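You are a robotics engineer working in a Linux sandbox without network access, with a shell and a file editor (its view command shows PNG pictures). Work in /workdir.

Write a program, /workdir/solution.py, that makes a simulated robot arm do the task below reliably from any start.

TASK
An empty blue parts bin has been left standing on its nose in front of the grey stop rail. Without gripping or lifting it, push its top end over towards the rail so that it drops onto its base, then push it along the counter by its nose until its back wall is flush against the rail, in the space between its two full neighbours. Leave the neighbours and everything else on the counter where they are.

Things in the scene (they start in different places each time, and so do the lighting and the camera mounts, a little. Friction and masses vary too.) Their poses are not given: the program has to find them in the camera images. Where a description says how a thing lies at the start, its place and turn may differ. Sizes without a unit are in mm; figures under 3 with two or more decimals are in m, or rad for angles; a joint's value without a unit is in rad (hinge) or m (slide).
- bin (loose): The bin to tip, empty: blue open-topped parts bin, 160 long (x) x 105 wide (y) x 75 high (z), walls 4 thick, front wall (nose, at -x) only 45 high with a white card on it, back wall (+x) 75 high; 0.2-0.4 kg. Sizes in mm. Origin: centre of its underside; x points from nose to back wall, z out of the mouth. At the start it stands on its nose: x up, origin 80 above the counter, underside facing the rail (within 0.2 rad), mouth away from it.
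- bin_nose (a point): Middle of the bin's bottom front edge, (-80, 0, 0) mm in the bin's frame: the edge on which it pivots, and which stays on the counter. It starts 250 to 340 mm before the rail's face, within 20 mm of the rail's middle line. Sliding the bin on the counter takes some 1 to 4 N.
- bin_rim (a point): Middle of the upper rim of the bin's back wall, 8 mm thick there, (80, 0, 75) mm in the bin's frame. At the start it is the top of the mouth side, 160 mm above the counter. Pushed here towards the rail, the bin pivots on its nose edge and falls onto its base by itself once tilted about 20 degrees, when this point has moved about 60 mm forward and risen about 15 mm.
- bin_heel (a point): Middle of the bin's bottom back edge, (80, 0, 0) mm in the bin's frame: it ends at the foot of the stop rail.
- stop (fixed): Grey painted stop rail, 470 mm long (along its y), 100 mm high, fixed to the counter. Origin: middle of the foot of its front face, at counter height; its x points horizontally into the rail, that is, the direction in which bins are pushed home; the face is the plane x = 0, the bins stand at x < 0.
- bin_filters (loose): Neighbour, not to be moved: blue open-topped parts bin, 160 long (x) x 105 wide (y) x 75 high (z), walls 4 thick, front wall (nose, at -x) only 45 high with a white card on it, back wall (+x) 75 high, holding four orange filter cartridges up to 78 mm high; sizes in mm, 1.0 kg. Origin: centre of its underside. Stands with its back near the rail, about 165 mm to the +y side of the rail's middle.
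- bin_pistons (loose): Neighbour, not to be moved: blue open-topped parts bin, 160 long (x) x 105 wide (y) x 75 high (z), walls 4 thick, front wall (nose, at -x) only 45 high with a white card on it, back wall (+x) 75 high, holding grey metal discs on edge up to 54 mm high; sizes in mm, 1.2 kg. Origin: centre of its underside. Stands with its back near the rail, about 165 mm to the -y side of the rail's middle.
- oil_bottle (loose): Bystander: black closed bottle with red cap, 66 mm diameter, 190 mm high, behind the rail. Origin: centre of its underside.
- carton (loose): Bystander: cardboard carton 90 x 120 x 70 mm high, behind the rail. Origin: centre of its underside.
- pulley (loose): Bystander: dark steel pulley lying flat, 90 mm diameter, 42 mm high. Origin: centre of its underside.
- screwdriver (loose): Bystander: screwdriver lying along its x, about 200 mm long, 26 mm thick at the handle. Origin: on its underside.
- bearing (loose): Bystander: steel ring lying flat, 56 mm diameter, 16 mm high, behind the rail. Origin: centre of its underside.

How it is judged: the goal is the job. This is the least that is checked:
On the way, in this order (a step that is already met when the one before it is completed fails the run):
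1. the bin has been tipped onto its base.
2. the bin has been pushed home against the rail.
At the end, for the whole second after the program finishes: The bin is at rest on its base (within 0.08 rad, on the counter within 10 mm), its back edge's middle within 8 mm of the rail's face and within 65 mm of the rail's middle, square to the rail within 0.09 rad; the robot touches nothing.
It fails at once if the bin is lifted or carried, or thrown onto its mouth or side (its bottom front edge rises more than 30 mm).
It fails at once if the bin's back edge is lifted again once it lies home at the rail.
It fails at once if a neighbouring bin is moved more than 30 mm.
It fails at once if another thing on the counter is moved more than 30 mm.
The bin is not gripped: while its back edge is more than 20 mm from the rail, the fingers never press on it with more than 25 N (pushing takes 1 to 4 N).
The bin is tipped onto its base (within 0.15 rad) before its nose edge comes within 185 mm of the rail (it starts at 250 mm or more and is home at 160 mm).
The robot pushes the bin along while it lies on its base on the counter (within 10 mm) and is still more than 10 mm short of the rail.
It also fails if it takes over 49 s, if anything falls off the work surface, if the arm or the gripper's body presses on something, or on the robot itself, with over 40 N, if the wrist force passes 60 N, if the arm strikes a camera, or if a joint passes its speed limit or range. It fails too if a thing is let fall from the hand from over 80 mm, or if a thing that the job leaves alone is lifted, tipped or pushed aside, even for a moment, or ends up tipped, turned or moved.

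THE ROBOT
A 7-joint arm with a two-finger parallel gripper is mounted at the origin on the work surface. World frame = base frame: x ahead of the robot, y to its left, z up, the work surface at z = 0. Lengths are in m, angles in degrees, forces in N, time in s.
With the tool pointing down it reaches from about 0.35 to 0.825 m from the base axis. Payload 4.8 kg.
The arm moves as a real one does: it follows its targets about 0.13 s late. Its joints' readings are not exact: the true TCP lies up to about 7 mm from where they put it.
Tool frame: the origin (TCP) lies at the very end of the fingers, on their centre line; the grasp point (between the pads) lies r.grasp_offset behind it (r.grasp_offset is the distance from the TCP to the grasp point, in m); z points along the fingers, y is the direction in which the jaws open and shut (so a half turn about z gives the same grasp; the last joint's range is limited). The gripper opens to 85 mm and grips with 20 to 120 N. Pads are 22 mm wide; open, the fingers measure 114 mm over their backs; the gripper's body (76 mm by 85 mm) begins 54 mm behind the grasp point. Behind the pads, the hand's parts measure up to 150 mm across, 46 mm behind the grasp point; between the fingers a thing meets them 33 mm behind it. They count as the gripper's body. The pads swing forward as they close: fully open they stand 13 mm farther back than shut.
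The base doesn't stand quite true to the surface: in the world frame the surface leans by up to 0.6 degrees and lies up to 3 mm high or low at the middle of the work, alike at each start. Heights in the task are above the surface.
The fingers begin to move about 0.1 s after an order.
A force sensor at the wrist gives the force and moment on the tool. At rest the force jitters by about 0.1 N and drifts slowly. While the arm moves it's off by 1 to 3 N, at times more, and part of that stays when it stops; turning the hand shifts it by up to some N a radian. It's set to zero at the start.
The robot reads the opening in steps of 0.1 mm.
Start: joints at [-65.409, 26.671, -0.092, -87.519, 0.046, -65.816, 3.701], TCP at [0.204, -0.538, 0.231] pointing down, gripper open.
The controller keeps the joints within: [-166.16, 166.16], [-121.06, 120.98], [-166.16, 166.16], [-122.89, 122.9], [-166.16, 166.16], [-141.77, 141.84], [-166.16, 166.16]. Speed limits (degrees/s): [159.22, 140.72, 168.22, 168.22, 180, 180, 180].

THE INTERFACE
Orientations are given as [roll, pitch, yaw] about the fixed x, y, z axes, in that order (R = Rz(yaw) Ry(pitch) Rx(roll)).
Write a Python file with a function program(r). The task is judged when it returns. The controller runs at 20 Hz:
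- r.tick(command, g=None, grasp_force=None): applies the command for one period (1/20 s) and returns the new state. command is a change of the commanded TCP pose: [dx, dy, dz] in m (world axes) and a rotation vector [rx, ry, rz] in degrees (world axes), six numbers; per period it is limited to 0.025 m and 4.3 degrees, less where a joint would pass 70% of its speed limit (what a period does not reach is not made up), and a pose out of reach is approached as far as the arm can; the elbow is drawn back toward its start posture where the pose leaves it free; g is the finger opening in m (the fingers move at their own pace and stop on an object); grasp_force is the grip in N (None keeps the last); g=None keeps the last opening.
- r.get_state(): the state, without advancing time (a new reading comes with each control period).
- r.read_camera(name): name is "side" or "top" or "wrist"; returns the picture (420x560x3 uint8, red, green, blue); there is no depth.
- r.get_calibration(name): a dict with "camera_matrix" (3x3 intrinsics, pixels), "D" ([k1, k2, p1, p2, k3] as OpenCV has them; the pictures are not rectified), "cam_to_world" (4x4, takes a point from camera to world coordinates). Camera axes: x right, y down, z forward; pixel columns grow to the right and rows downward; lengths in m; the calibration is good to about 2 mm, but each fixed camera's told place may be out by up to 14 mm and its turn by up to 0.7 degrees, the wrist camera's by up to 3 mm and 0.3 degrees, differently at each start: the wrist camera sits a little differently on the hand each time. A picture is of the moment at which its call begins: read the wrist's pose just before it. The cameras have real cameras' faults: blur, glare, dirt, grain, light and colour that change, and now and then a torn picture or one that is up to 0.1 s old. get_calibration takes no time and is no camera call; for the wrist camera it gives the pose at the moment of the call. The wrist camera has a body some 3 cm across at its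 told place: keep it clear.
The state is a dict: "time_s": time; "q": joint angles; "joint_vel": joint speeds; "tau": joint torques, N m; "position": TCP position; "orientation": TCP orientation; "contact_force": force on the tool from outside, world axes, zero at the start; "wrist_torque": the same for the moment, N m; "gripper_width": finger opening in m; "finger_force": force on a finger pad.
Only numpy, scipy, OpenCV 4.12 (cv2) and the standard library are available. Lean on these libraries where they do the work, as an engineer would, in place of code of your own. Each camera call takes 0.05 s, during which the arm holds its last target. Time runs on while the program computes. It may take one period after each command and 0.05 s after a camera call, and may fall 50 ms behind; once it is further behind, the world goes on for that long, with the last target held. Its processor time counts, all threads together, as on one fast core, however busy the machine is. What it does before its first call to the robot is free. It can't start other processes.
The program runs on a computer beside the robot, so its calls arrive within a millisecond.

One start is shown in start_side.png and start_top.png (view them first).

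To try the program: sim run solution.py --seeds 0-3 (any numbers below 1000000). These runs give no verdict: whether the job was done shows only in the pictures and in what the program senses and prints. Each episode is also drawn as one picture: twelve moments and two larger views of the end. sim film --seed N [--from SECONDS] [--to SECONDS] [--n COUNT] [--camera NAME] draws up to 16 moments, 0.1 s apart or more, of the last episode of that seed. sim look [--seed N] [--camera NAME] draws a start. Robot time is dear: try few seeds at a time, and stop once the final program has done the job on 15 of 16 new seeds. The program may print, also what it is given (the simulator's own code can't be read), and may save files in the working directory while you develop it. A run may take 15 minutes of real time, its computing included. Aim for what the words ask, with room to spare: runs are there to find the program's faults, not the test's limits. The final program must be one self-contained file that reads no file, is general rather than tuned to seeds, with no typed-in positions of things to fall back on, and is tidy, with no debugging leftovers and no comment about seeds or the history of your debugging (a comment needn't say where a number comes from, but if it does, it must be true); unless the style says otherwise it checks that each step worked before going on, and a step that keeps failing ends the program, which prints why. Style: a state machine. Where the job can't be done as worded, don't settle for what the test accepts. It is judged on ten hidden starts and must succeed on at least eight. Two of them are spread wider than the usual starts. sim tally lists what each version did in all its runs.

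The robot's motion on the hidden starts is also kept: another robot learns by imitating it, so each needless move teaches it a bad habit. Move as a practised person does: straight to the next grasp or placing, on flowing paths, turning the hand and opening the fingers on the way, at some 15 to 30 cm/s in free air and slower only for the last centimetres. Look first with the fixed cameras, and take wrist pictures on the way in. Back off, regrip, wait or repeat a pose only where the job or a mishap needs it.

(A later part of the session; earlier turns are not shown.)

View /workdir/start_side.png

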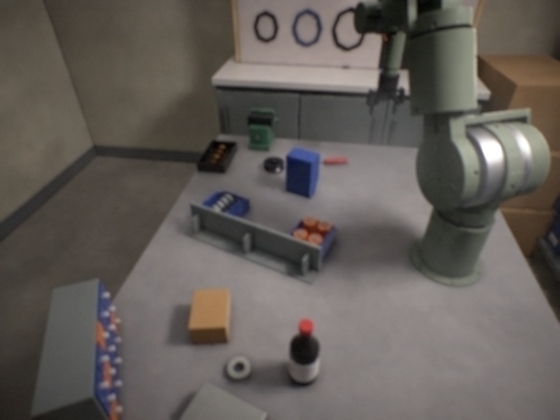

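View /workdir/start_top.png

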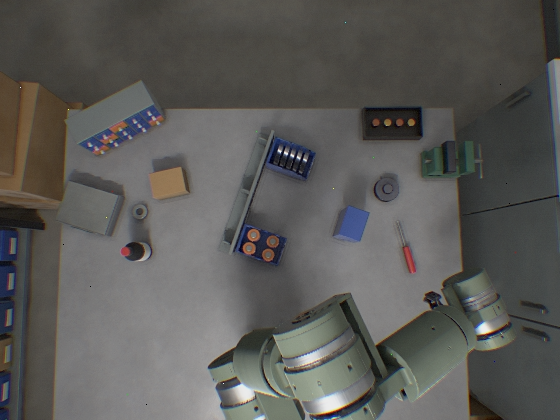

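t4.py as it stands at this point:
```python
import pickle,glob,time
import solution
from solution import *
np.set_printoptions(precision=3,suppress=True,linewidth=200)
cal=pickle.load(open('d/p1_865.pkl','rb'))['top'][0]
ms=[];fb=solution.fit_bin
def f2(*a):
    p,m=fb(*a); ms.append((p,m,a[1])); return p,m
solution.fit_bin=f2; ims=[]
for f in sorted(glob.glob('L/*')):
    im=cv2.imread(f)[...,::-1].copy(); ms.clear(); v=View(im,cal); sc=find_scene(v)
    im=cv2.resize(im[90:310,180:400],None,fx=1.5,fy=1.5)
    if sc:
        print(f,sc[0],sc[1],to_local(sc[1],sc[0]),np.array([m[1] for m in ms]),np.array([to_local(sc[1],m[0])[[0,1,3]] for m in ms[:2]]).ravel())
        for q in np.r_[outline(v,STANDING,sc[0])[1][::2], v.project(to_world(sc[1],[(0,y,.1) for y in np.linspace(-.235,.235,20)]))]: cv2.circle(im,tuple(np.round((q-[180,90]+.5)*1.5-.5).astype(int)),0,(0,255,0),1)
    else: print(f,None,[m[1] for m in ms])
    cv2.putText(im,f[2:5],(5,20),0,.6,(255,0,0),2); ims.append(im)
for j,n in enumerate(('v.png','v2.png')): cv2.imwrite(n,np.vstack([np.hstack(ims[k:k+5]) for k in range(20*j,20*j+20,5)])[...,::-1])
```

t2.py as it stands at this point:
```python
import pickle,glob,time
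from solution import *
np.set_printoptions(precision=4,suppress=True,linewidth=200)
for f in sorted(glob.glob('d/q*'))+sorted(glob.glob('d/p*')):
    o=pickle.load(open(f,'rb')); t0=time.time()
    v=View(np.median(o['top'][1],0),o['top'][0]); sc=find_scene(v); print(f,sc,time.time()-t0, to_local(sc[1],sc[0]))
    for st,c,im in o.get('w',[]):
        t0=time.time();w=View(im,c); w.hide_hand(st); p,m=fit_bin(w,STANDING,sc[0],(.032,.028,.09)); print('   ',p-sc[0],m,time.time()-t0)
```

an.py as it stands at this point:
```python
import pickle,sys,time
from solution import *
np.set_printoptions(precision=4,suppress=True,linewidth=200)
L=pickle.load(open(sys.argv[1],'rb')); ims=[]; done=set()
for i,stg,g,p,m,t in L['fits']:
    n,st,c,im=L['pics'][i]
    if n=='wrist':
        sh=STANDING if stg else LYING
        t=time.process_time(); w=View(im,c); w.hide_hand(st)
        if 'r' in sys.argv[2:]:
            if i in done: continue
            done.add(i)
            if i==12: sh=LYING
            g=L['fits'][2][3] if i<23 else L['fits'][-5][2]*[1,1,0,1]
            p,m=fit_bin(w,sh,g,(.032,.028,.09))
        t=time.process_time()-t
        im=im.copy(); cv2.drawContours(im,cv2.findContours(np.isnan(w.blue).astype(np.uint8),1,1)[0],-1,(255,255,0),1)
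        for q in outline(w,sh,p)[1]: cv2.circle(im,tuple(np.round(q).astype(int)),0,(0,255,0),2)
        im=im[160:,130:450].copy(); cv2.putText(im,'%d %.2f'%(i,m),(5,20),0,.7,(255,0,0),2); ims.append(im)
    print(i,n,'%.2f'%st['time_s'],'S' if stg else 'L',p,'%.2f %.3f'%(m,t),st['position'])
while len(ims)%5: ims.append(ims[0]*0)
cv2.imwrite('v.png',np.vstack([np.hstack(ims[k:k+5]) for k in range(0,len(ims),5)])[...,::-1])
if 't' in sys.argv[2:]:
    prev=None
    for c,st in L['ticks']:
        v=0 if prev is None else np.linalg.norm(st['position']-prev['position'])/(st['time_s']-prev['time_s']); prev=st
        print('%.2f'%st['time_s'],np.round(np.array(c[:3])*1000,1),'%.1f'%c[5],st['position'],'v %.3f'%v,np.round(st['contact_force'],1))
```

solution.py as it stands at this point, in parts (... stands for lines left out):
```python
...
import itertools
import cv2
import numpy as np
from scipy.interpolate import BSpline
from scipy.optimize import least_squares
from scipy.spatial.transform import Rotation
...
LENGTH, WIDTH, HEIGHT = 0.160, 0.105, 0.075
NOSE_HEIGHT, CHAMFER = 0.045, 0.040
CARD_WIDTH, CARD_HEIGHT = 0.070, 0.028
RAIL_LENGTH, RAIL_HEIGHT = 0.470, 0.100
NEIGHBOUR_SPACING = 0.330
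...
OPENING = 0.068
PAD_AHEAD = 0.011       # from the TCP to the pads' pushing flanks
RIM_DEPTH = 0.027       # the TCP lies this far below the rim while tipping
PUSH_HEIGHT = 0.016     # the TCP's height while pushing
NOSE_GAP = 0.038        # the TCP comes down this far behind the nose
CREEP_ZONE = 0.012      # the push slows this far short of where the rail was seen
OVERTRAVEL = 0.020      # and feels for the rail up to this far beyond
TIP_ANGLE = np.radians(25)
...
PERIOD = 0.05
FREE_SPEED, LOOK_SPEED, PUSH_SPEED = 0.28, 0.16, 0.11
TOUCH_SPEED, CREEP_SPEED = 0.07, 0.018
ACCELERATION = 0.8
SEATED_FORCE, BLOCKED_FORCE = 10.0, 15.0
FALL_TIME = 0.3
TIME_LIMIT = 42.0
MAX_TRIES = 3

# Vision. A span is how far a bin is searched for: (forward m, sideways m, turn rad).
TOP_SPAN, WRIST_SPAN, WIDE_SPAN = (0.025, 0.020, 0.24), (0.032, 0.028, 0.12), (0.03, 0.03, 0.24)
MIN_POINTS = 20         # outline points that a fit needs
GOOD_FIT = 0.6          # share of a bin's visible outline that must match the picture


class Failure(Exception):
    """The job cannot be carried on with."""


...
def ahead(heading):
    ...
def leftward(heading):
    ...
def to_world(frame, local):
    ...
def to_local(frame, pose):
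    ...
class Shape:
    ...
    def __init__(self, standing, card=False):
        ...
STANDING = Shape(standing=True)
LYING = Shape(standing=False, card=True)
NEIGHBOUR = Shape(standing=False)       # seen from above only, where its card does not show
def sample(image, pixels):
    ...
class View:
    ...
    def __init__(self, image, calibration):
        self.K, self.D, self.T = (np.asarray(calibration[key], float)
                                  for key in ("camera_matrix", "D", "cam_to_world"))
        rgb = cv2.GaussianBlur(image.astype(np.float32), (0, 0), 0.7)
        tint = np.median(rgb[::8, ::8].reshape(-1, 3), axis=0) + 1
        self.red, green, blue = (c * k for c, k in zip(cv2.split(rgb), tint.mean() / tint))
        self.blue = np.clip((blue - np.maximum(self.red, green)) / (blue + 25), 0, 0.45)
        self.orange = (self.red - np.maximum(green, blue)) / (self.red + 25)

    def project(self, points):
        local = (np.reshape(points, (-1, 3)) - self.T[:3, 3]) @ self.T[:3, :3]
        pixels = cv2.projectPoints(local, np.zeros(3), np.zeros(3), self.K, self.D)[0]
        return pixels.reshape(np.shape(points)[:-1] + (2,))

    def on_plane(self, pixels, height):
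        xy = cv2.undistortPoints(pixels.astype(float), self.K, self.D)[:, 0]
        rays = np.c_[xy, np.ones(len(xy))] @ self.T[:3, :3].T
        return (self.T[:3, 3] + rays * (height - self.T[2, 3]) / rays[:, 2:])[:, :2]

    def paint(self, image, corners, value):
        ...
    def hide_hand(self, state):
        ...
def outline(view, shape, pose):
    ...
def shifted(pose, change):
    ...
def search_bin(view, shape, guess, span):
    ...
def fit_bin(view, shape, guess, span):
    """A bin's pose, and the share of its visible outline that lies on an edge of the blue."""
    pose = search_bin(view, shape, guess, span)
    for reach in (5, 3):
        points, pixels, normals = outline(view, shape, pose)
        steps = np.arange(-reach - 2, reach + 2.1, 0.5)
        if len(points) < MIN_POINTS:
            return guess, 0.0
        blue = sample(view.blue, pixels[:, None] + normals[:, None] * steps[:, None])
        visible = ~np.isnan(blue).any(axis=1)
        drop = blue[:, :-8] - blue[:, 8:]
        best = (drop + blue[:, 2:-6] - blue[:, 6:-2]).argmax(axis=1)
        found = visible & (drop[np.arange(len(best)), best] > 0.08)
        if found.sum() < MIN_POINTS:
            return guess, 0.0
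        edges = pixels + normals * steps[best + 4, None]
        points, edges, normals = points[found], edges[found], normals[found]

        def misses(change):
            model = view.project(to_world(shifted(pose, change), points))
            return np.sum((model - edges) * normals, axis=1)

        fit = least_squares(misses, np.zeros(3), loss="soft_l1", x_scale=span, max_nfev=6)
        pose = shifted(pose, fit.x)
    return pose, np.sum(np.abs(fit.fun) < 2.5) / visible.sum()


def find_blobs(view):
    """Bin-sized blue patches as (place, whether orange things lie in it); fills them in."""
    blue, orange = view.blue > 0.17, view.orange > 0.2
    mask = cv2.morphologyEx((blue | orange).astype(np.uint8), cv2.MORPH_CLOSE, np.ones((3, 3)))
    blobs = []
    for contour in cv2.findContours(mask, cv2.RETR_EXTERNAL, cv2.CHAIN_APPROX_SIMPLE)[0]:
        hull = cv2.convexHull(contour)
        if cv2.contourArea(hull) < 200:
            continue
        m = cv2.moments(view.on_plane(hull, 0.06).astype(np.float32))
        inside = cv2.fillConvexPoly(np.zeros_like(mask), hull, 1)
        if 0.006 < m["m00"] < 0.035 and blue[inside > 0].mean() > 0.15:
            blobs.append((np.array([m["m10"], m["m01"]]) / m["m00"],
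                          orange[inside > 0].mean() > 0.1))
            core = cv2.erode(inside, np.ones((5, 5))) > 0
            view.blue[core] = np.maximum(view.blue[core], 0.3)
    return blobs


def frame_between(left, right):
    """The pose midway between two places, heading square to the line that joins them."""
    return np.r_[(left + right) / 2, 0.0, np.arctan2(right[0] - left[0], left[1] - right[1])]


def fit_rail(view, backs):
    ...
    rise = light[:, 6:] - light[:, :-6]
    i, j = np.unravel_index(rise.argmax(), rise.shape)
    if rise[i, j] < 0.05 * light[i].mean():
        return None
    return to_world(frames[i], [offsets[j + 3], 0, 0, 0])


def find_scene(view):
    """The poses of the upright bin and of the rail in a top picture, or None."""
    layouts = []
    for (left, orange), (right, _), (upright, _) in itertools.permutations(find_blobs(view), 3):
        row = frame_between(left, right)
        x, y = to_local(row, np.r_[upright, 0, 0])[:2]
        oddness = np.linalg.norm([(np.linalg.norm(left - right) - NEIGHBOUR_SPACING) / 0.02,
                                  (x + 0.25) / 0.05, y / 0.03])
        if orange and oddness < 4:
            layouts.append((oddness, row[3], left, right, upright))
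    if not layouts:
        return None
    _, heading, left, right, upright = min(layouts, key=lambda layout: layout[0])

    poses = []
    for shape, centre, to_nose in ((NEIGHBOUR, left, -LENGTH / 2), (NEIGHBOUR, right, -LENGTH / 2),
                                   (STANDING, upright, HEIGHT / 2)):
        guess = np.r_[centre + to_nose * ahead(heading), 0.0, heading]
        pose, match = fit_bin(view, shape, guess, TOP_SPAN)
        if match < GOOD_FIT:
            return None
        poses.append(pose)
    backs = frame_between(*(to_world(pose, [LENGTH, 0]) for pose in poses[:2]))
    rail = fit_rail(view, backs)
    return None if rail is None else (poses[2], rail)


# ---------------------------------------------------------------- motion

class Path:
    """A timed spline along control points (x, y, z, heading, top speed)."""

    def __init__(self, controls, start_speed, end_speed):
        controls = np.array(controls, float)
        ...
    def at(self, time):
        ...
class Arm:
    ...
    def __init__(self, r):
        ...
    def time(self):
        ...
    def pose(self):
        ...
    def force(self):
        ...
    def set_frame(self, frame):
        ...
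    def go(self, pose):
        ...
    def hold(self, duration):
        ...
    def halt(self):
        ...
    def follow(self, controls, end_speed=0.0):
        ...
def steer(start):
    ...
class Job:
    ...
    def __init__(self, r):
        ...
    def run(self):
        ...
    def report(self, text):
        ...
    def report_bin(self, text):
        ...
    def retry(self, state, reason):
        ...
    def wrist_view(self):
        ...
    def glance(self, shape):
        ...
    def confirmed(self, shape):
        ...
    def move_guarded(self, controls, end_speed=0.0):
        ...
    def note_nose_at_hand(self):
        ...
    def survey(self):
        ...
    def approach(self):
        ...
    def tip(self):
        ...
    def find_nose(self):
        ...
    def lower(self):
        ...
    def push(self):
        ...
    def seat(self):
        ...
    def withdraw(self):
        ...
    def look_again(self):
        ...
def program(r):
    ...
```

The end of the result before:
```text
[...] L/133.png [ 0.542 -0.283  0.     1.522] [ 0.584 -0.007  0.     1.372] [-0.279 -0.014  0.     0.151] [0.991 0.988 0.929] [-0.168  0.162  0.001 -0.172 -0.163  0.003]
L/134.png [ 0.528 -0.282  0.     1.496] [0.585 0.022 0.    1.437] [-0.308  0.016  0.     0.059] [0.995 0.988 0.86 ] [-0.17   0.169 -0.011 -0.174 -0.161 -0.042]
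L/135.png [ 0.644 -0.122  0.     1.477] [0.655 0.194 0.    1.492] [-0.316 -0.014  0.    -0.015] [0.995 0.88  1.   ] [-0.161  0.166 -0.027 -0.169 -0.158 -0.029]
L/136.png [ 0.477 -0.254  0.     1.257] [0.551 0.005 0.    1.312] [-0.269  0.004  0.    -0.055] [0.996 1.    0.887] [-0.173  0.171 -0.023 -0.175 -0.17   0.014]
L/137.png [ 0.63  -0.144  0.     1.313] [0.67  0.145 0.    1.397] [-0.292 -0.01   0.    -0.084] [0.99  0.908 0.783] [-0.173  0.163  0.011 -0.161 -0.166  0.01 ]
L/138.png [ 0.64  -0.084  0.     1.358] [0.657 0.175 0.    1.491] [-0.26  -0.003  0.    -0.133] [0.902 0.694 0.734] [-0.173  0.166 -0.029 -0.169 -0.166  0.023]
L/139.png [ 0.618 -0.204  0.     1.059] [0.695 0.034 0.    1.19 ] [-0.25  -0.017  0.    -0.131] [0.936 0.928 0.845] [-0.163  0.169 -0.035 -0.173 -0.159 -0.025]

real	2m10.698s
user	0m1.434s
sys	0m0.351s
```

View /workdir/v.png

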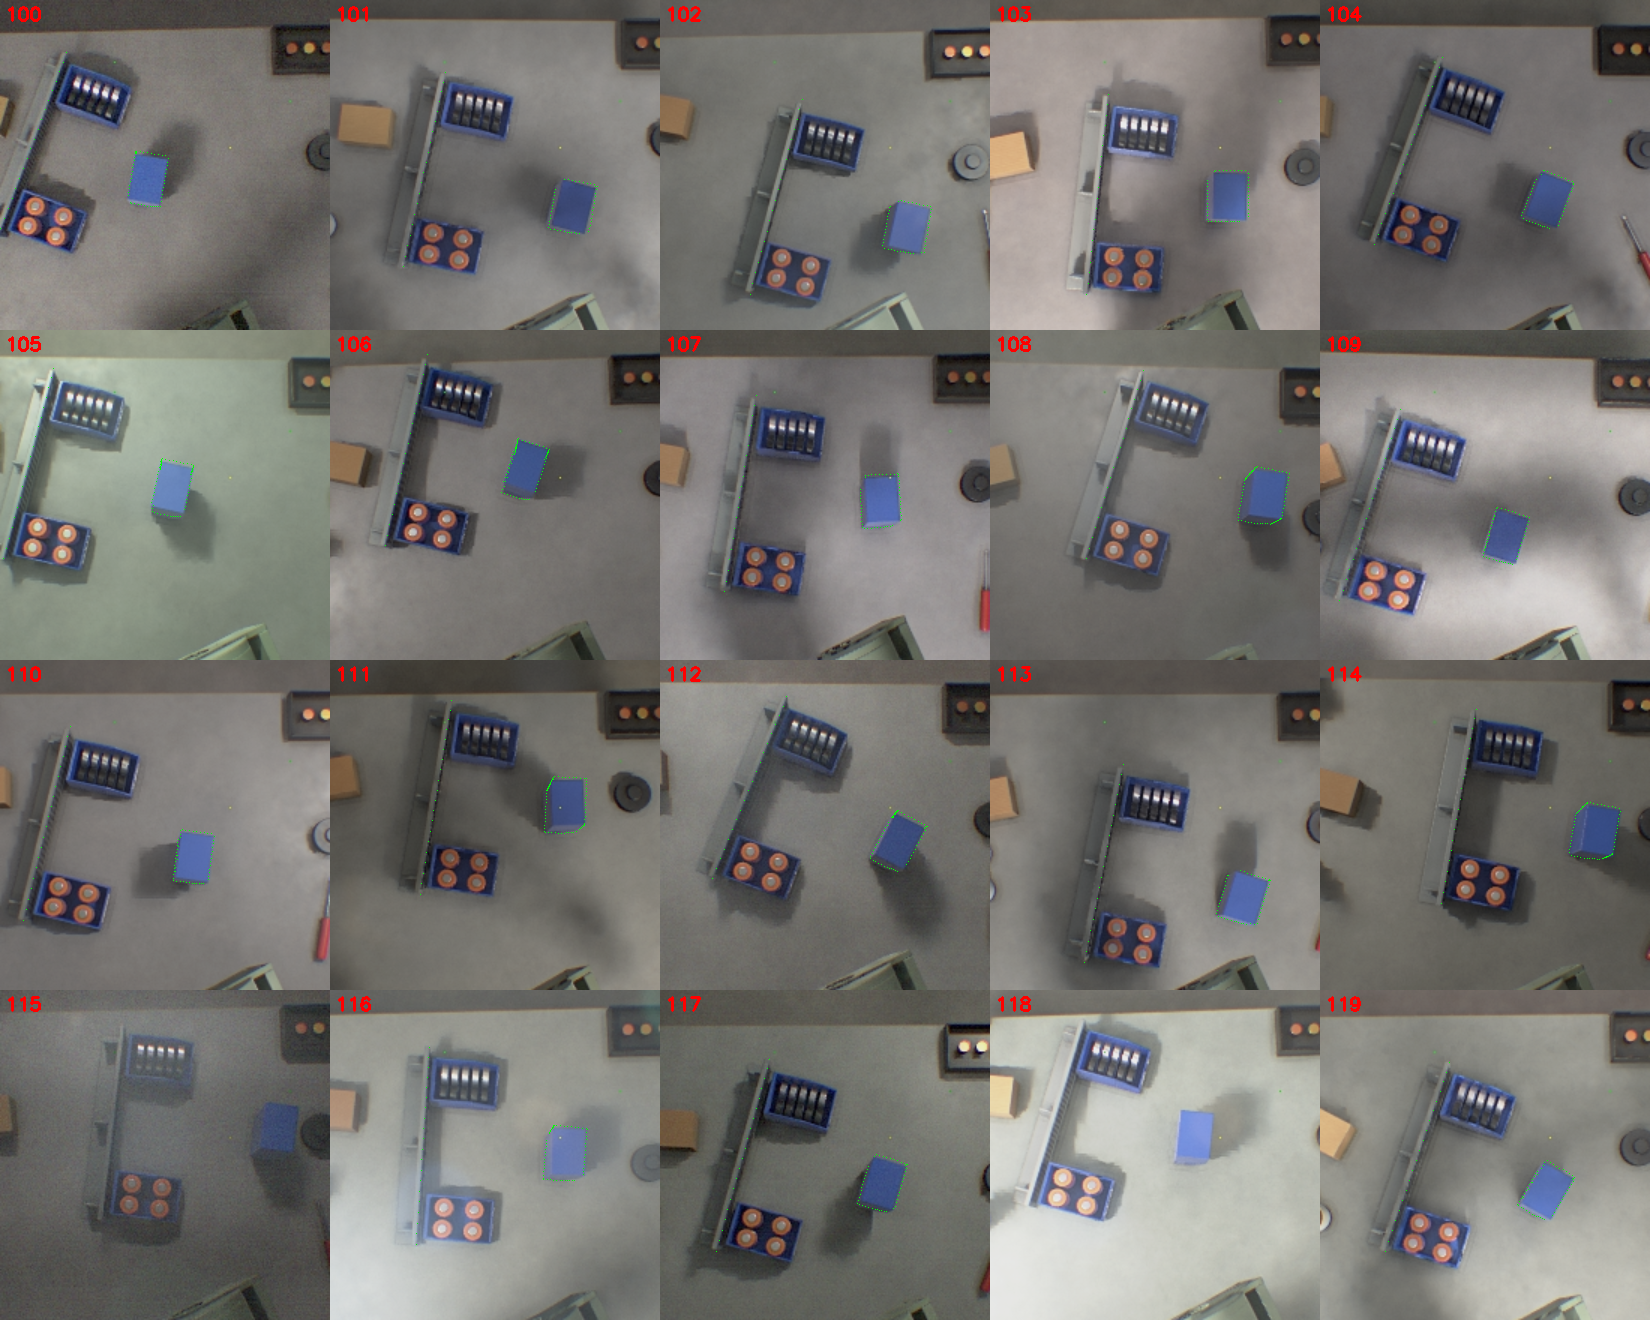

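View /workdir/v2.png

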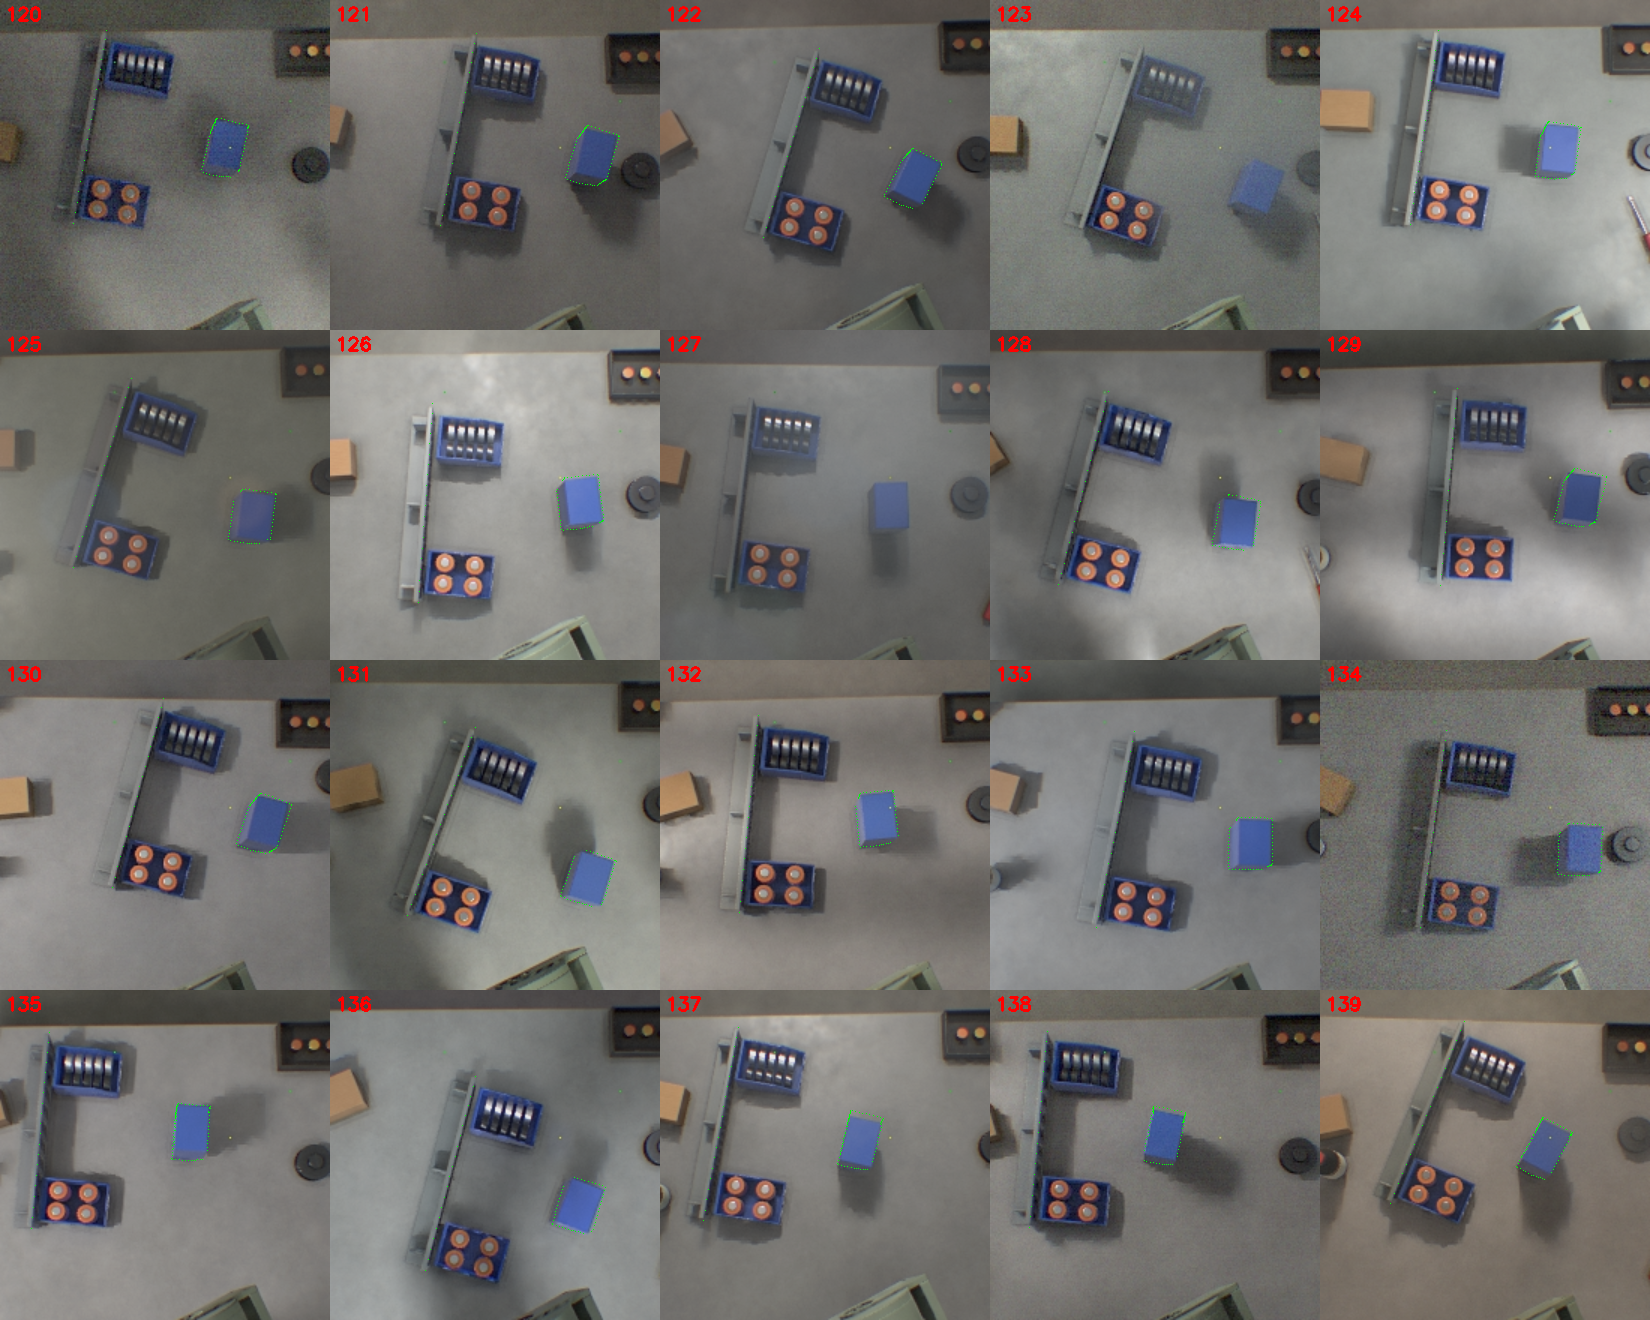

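```bash
cd /workdir; cat > t5.py <<'E'
import pickle
from solution import *
cal=pickle.load(open('d/p1_865.pkl','rb'))['top'][0]; a=[];b=[]
for s in (115,118,123,127,116,134):
    v=View(cv2.imread('L/%d.png'%s)[...,::-1].copy(),cal)
    a.append(v.blue[90:310,180:400]*800); b.append(v.orange[90:310,180:400]*600)
cv2.imwrite('v.png',cv2.resize(np.clip(np.vstack([np.hstack(a),np.hstack(b)]),0,255).astype(np.uint8),None,fx=1.5,fy=1.5))
E
python3 t5.py
```

View /workdir/v.png

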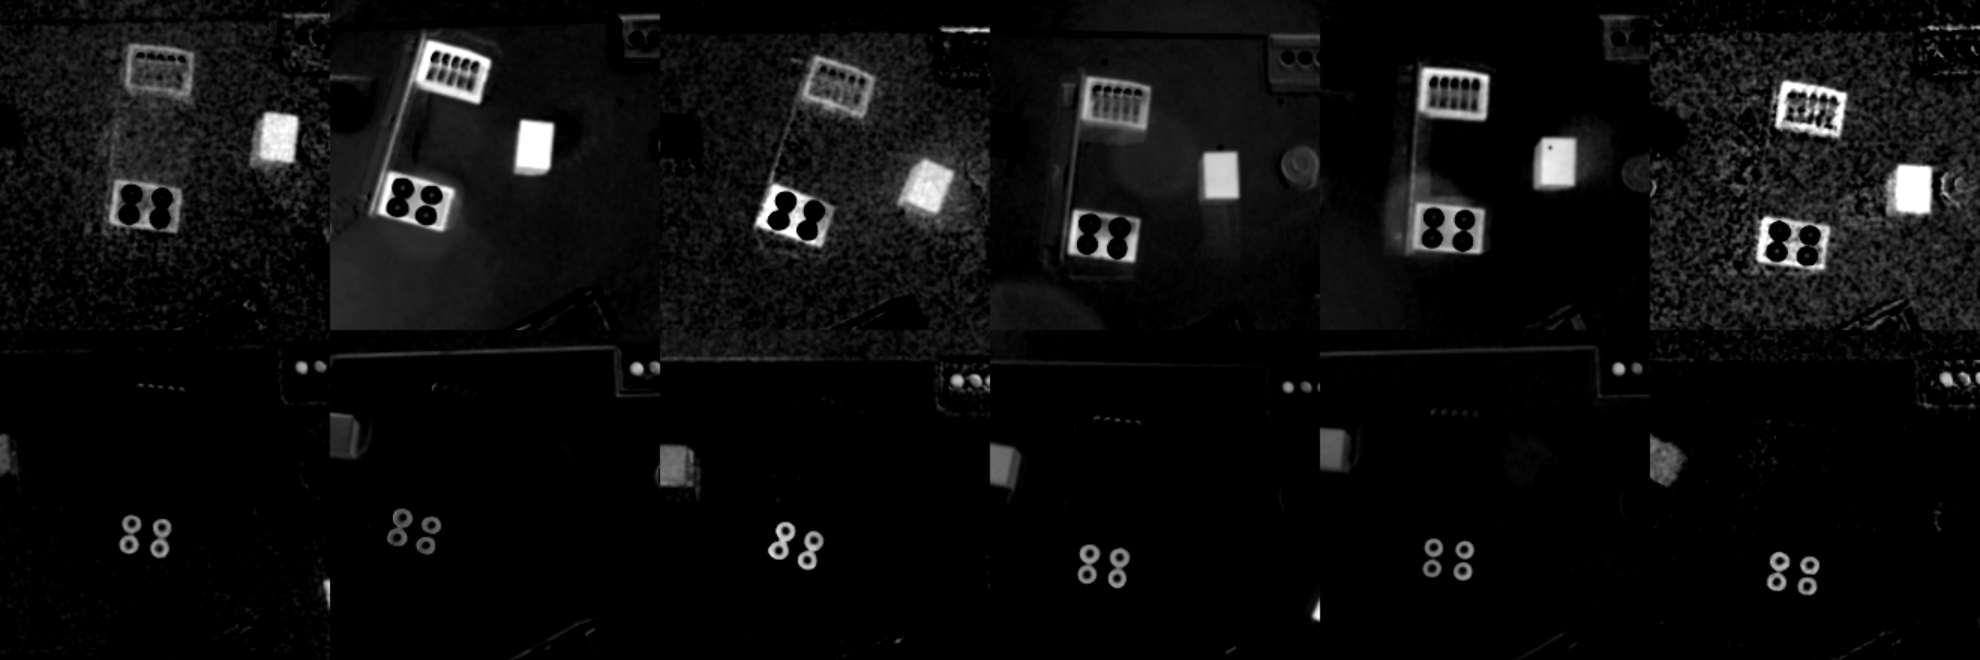

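```bash
cd /workdir; python3 - <<'E'
s=open('solution.py').read()
def rep(a,b):
    global s
    assert a in s,a
    s=s.replace(a,b)
def between(a,b,new):
    global s
    s=s[:s.index(a)]+new+s[s.index(b):]
between("def find_blobs","def frame_between",'''def find_patches(view):
    """The most colourful bin-sized patches that hold blue, as (place, share of orange)."""
    blue, orange = (cv2.GaussianBlur(cue, (0, 0), 10) for cue in (view.blue, view.orange))
    colour = blue + orange
    contrast = colour - cv2.blur(colour, (71, 71))
    peaks = (contrast == cv2.dilate(contrast, np.ones((31, 31)))) & (contrast > 0.015)
    rows, columns = np.nonzero(peaks & (blue > 0.2 * colour))
    patches = []
    for i in np.argsort(-contrast[rows, columns])[:14]:
        v, u = rows[i], columns[i]
        patches.append((view.on_plane((u, v), 0.07), orange[v, u] / colour[v, u]))
    return patches


''')
between("    def on_plane","    def paint",'''    def on_plane(self, pixel, height):
        x, y = cv2.undistortPoints(np.array([[pixel]], float), self.K, self.D)[0, 0]
        ray = self.T[:3, :3] @ [x, y, 1]
        return (self.T[:3, 3] + ray * (height - self.T[2, 3]) / ray[2])[:2]

''')
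rep("self.orange = (self.red - np.maximum(green, blue)) / (self.red + 25)","self.orange = np.clip((self.red - np.maximum(green, blue)) / (self.red + 25), 0, 0.45)")
between("def find_scene","# ---------------------------------------------------------------- motion",'''def fit_scene(view, left, right, upright):
    """The poses of the upright bin and of the rail, from the three bins' rough places."""
    heading = frame_between(left, right)[3]
    poses = []
    for shape, centre, to_nose in ((NEIGHBOUR, left, -LENGTH / 2), (NEIGHBOUR, right, -LENGTH / 2),
                                   (STANDING, upright, HEIGHT / 2)):
        guess = np.r_[centre + to_nose * ahead(heading), 0.0, heading]
        pose, match = fit_bin(view, shape, guess, TOP_SPAN)
        if match < GOOD_TOP_FIT:
            return None
        poses.append(pose)
    backs = frame_between(*(to_world(pose, [LENGTH, 0]) for pose in poses[:2]))
    rail = fit_rail(view, backs)
    return None if rail is None else (poses[2], rail)


def find_scene(view):
    """The poses of the upright bin and of the rail in a top picture, or None.

    Three patches must lie as the bins do: the one with the orange cartridges on the left,
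    the other neighbour beside it, and the upright bin in front of the gap between them.
    """
    layouts = []
    for (left, orange), *others in itertools.permutations(find_patches(view), 3):
        if orange > 0.1 and all(share < orange / 2 for _, share in others):
            (right, _), (upright, _) = others
            x, y = to_local(frame_between(left, right), np.r_[upright, 0, 0])[:2]
            spacing = np.linalg.norm(left - right)
            oddness = np.linalg.norm([(spacing - NEIGHBOUR_SPACING) / 0.02,
                                      (x + 0.25) / 0.05, y / 0.03])
            if oddness < 4:
                layouts.append((oddness, (left, right, upright)))
    # The neighbours' contents are filled in, so that each bin is one solid patch.
    view.blue = cv2.morphologyEx(np.maximum(view.blue, view.orange), cv2.MORPH_CLOSE, np.ones((3, 3)))
    for _, places in sorted(layouts, key=lambda layout: layout[0]):
        scene = fit_scene(view, *places)
        if scene is not None:
            return scene
    return None


''')
rep("""        found = visible & (drop[np.arange(len(best)), best] > 0.08)
""","""        strength = np.where(visible, drop[np.arange(len(best)), best], 0)
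        found = strength > max(0.03, 0.2 * strength.max())
""")
rep("GOOD_FIT = 0.6          # share of a bin's visible outline that must match the picture","GOOD_FIT, GOOD_TOP_FIT = 0.6, 0.5       # share of a bin's outline that must match the picture")
rep("TOP_SPAN, WRIST_SPAN, WIDE_SPAN = (0.025, 0.020, 0.24)","TOP_SPAN, WRIST_SPAN, WIDE_SPAN = (0.035, 0.030, 0.24)")
open('solution.py','w').write(s)
E
python3 t4.py; python3 t2.py;python3 an.py d/r_5694.pkl r | cut -c1-75| head -12; python3 t4.py >/dev/null
```

```text
L/100.png [ 0.56  -0.023  0.     1.388] [0.649 0.211 0.    1.228] [-0.249  0.004  0.     0.16 ] [0.971 0.869 0.941] [-0.161  0.166 -0.024 -0.161 -0.16  -0.008]
L/101.png [ 0.501 -0.242  0.     1.191] [0.584 0.066 0.    1.356] [-0.318  0.015  0.    -0.165] [1.    0.994 0.823] [-0.164  0.168  0.012 -0.17  -0.169 -0.   ]
L/102.png [ 0.448 -0.249  0.     1.325] [0.52  0.016 0.    1.3  ] [-0.274 -0.001  0.     0.025] [1.    0.994 0.696] [-0.163  0.163 -0.012 -0.165 -0.164  0.019]
L/103.png [ 0.517 -0.231  0.     1.405] [0.524 0.036 0.    1.463] [-0.267 -0.022  0.    -0.058] [1.    0.716 0.8  ] [-0.167  0.163  0.007 -0.163 -0.162 -0.014]
L/104.png [ 0.517 -0.207  0.     1.199] [0.627 0.08  0.    1.225] [-0.307  0.007  0.    -0.026] [0.982 0.97  0.96 ] [-0.167  0.167  0.002 -0.165 -0.167 -0.001]
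L/105.png [ 0.613 -0.08   0.     1.335] [0.673 0.22  0.    1.327] [-0.306 -0.014  0.     0.008] [1.    0.693 0.784] [-0.172  0.17   0.006 -0.153 -0.166 -0.034]
L/106.png [ 0.658 -0.134  0.     1.23 ] [0.703 0.109 0.    1.355] [-0.247 -0.008  0.    -0.125] [0.99  0.882 1.   ] [-0.173  0.168 -0.036 -0.163 -0.16  -0.017]
L/107.png [ 0.569 -0.191  0.     1.576] [0.597 0.099 0.    1.415] [-0.291 -0.017  0.     0.161] [1.    0.899 0.835] [-0.17   0.168 -0.018 -0.172 -0.17   0.032]
L/108.png [ 0.587 -0.315  0.     1.39 ] [ 0.665 -0.005  0.     1.271] [-0.319 -0.017  0.     0.119] [1.    0.989 0.838] [-0.172  0.171 -0.004 -0.174 -0.168 -0.019]
L/109.png [ 0.5   -0.108  0.     1.267] [0.571 0.169 0.    1.269] [-0.285 -0.014  0.    -0.002] [1.    0.923 1.   ] [-0.168  0.169  0.003 -0.166 -0.172  0.011]
L/110.png [ 0.516 -0.125  0.     1.419] [0.6   0.178 0.    1.345] [-0.314  0.014  0.     0.073] [1.   0.98 1.  ] [-0.173  0.169 -0.026 -0.175 -0.163 -0.011]
L/111.png [ 0.634 -0.227  0.     1.499] [0.66  0.039 0.    1.407] [-0.267 -0.017  0.     0.092] [1.    0.995 0.819] [-0.168  0.162  0.004 -0.172 -0.166  0.022]
L/112.png [ 0.564 -0.235  0.     1.059] [0.684 0.076 0.    1.186] [-0.333 -0.006  0.    -0.127] [1.    0.906 0.768] [-0.172  0.167  0.013 -0.166 -0.165 -0.02 ]
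L/113.png [ 0.426 -0.263  0.     1.251] [0.504 0.021 0.    1.374] [-0.293  0.021  0.    -0.123] [1.   1.   0.74] [-0.172  0.166 -0.007 -0.17  -0.166  0.006]
L/114.png [ 0.576 -0.318  0.     1.368] [ 0.638 -0.039  0.     1.388] [-0.286  0.01   0.    -0.02 ] [1.    0.975 0.897] [-0.165  0.172 -0.033 -0.17  -0.17   0.021]
L/115.png [ 0.653 -0.322  0.     1.302] [0.676 0.022 0.    1.456] [-0.344 -0.016  0.    -0.154] [0.973 0.911 0.653] [-0.176  0.173 -0.032 -0.174 -0.17   0.014]
L/116.png [ 0.592 -0.225  0.     1.471] [0.616 0.07  0.    1.504] [-0.296  0.004  0.    -0.034] [1.    0.827 0.848] [-0.174  0.17  -0.018 -0.16  -0.163 -0.026]
L/117.png [ 0.529 -0.194  0.     1.259] [0.594 0.092 0.    1.329] [-0.293 -0.006  0.    -0.071] [1.    0.539 0.931] [-0.167  0.17  -0.042 -0.147 -0.164  0.005]
L/118.png [ 0.632 -0.153  0.     1.438] [0.695 0.132 0.    1.287] [-0.291 -0.019  0.     0.151] [0.984 0.945 0.993] [-0.172  0.167  0.012 -0.17  -0.169 -0.003]
L/119.png [ 0.521 -0.206  0.     1.027] [0.589 0.059 0.    1.239] [-0.272 -0.022  0.    -0.212] [1.    0.981 0.965] [-0.169  0.169  0.013 -0.175 -0.167 -0.026]
L/120.png [ 0.634 -0.203  0.     1.324] [0.687 0.076 0.    1.4  ] [-0.285  0.005  0.    -0.076] [1.    0.989 0.987] [-0.161  0.169 -0.017 -0.169 -0.166 -0.005]
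L/121.png [ 0.614 -0.289  0.     1.258] [ 0.678 -0.014  0.     1.377] [-0.282  0.01   0.    -0.119] [1.    0.959 0.799] [-0.173  0.163 -0.009 -0.165 -0.165  0.021]
L/122.png [ 0.569 -0.27   0.     1.075] [ 0.645 -0.021  0.     1.28 ] [-0.26   0.002  0.    -0.205] [1.    0.968 0.964] [-0.163  0.169 -0.003 -0.169 -0.167 -0.01 ]
L/123.png [ 0.547 -0.299  0.     1.091] [ 0.66  -0.004  0.     1.248] [-0.316  0.013  0.    -0.157] [1.    0.919 0.936] [-0.164  0.172 -0.035 -0.166 -0.169  0.018]
L/124.png [ 0.625 -0.234  0.     1.403] [0.684 0.042 0.    1.425] [-0.281  0.018  0.    -0.021] [1.    0.995 0.815] [-0.169  0.172 -0.028 -0.164 -0.167 -0.001]
L/125.png [ 0.538 -0.263  0.     1.406] [0.649 0.049 0.    1.322] [-0.33   0.03   0.     0.084] [1.    0.535 0.895] [-0.167  0.171 -0.032 -0.147 -0.154 -0.075]
L/126.png [ 0.563 -0.259  0.     1.668] [0.577 0.064 0.    1.5  ] [-0.322 -0.009  0.     0.168] [1.    0.982 0.983] [-0.168  0.168 -0.034 -0.174 -0.159 -0.022]
L/127.png None [np.float64(1.0), np.float64(0.4382716049382716)]
L/128.png [ 0.52  -0.251  0.     1.529] [0.611 0.068 0.    1.322] [-0.331  0.009  0.     0.207] [1.    0.964 0.683] [-0.166  0.167 -0.015 -0.164 -0.16  -0.024]
L/129.png [ 0.583 -0.283  0.     1.305] [ 0.613 -0.015  0.     1.48 ] [-0.27   0.005  0.    -0.175] [1.    1.    0.677] [-0.164  0.159  0.025 -0.174 -0.165  0.012]
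L/130.png [ 0.599 -0.293  0.     1.204] [ 0.67  -0.037  0.     1.298] [-0.265 -0.001  0.    -0.093] [0.995 0.984 0.89 ] [-0.165  0.16   0.01  -0.167 -0.161 -0.003]
L/131.png [ 0.471 -0.277  0.     1.243] [0.602 0.025 0.    1.223] [-0.329  0.02   0.     0.02 ] [1.    0.994 0.737] [-0.166  0.168  0.013 -0.166 -0.165 -0.03 ]
L/132.png [ 0.597 -0.181  0.     1.635] [0.622 0.08  0.    1.479] [-0.262  0.001  0.     0.156] [0.995 0.678 0.85 ] [-0.164  0.16   0.027 -0.154 -0.163 -0.007]
L/133.png [ 0.541 -0.283  0.     1.527] [ 0.583 -0.007  0.     1.37 ] [-0.279 -0.014  0.     0.157] [0.977 0.982 0.95 ] [-0.168  0.161  0.009 -0.172 -0.163  0.003]
L/134.png [ 0.527 -0.28   0.     1.505] [0.585 0.021 0.    1.434] [-0.306  0.016  0.     0.071] [0.991 0.988 0.93 ] [-0.171  0.169 -0.007 -0.173 -0.161 -0.038]
L/135.png [ 0.644 -0.122  0.     1.48 ] [0.655 0.195 0.    1.496] [-0.317 -0.013  0.    -0.016] [0.984 0.738 1.   ] [-0.161  0.167 -0.025 -0.153 -0.159 -0.023]
L/136.png [ 0.478 -0.255  0.     1.256] [0.55  0.005 0.    1.312] [-0.269  0.004  0.    -0.055] [1.    1.    0.876] [-0.173  0.171 -0.023 -0.175 -0.17   0.017]
L/137.png [ 0.63  -0.145  0.     1.317] [0.67  0.145 0.    1.399] [-0.293 -0.01   0.    -0.081] [1.    0.863 0.795] [-0.173  0.164  0.009 -0.165 -0.165 -0.002]
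L/138.png [ 0.634 -0.083  0.     1.359] [0.66  0.175 0.    1.503] [-0.259  0.009  0.    -0.144] [1.    0.676 0.924] [-0.173  0.172 -0.038 -0.153 -0.162 -0.023]
L/139.png [ 0.616 -0.203  0.     1.055] [0.695 0.034 0.    1.189] [-0.25  -0.015  0.    -0.135] [0.985 0.939 0.967] [-0.163  0.169 -0.039 -0.173 -0.159 -0.027]
d/q_2177.pkl (array([ 0.5498, -0.2166,  0.    ,  1.0438]), array([0.6575, 0.053 , 0.    , 1.2283])) 0.14084982872009277 [-0.2901  0.011   0.     -0.1845]
    [-0.0055  0.0057  0.      0.0099] 0.9111111111111111 0.02483224868774414
    [-0.006   0.0058  0.     -0.0109] 0.8888888888888888 0.025415658950805664
d/q_2179.pkl (array([ 0.5677, -0.2141,  0.    ,  1.1813]), array([0.6261, 0.1183, 0.    , 1.3924])) 0.13501286506652832 [-0.3375 -0.0014  0.     -0.2112]
    [-0.0007  0.0178  0.      0.0595] 0.8924050632911392 0.023103713989257812
    [-0.001   0.0181  0.      0.0697] 0.8838709677419355 0.023504257202148438
d/q_2180.pkl (array([ 0.51  , -0.2312,  0.    ,  1.068 ]), array([0.6031, 0.0359, 0.    , 1.2141])) 0.1292576789855957 [-0.2828 -0.006   0.     -0.1461]
    [ 0.0146 -0.0069  0.      0.0131] 0.7961783439490446 0.02201533317565918
    [ 0.0146 -0.0066  0.      0.0034] 0.8079470198675497 0.021951913833618164
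d/p0_866.pkl (array([ 0.6592, -0.1345,  0.    ,  1.4256]), array([0.6849, 0.1751, 0.    , 1.4871])) 0.1288151741027832 [-0.3106 -0.0003  0.     -0.0616]
d/p1_865.pkl (array([ 0.4797, -0.1327,  0.    ,  1.2822]), array([0.5953, 0.1089, 0.    , 1.1957])) 0.12281203269958496 [-0.2672  0.0191  0.      0.0865]
2 top 0.10 L [ 0.4376 -0.0512  0.      1.1959] 0.89 0.032 [ 0.2039 -0.5371 
2 top 0.10 L [ 0.7565 -0.1661  0.      1.2309] 0.98 0.028 [ 0.2039 -0.5371 
2 top 0.10 S [ 0.5502 -0.217  -0.      1.0337] 0.94 0.028 [ 0.2039 -0.5371 
3 wrist 1.77 S [ 0.5452 -0.213  -0.      1.0491] 0.93 0.028 [ 0.4401 -0.369
4 wrist 1.93 S [ 0.5447 -0.2122 -0.      1.057 ] 0.94 0.022 [ 0.4577 -0.350
5 wrist 2.08 S [ 0.5467 -0.2123 -0.      1.0275] 0.79 0.019 [ 0.4773 -0.337
6 wrist 2.23 S [ 0.5468 -0.2122 -0.      1.0288] 0.82 0.019 [ 0.4847 -0.327
7 wrist 4.28 L [ 0.5502 -0.2041 -0.      1.0264] 0.81 0.020 [ 0.5382 -0.235
8 wrist 4.42 L [ 0.5505 -0.2047 -0.      1.0413] 0.91 0.021 [ 0.5312 -0.238
9 wrist 4.58 L [ 0.5502 -0.2048 -0.      1.0476] 0.93 0.024 [ 0.5366 -0.233
10 wrist 4.72 L [ 0.5498 -0.205  -0.      1.047 ] 0.98 0.023 [ 0.5398 -0.22
11 wrist 4.88 L [ 0.5496 -0.2049 -0.      1.0515] 0.99 0.022 [ 0.5373 -0.21
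```

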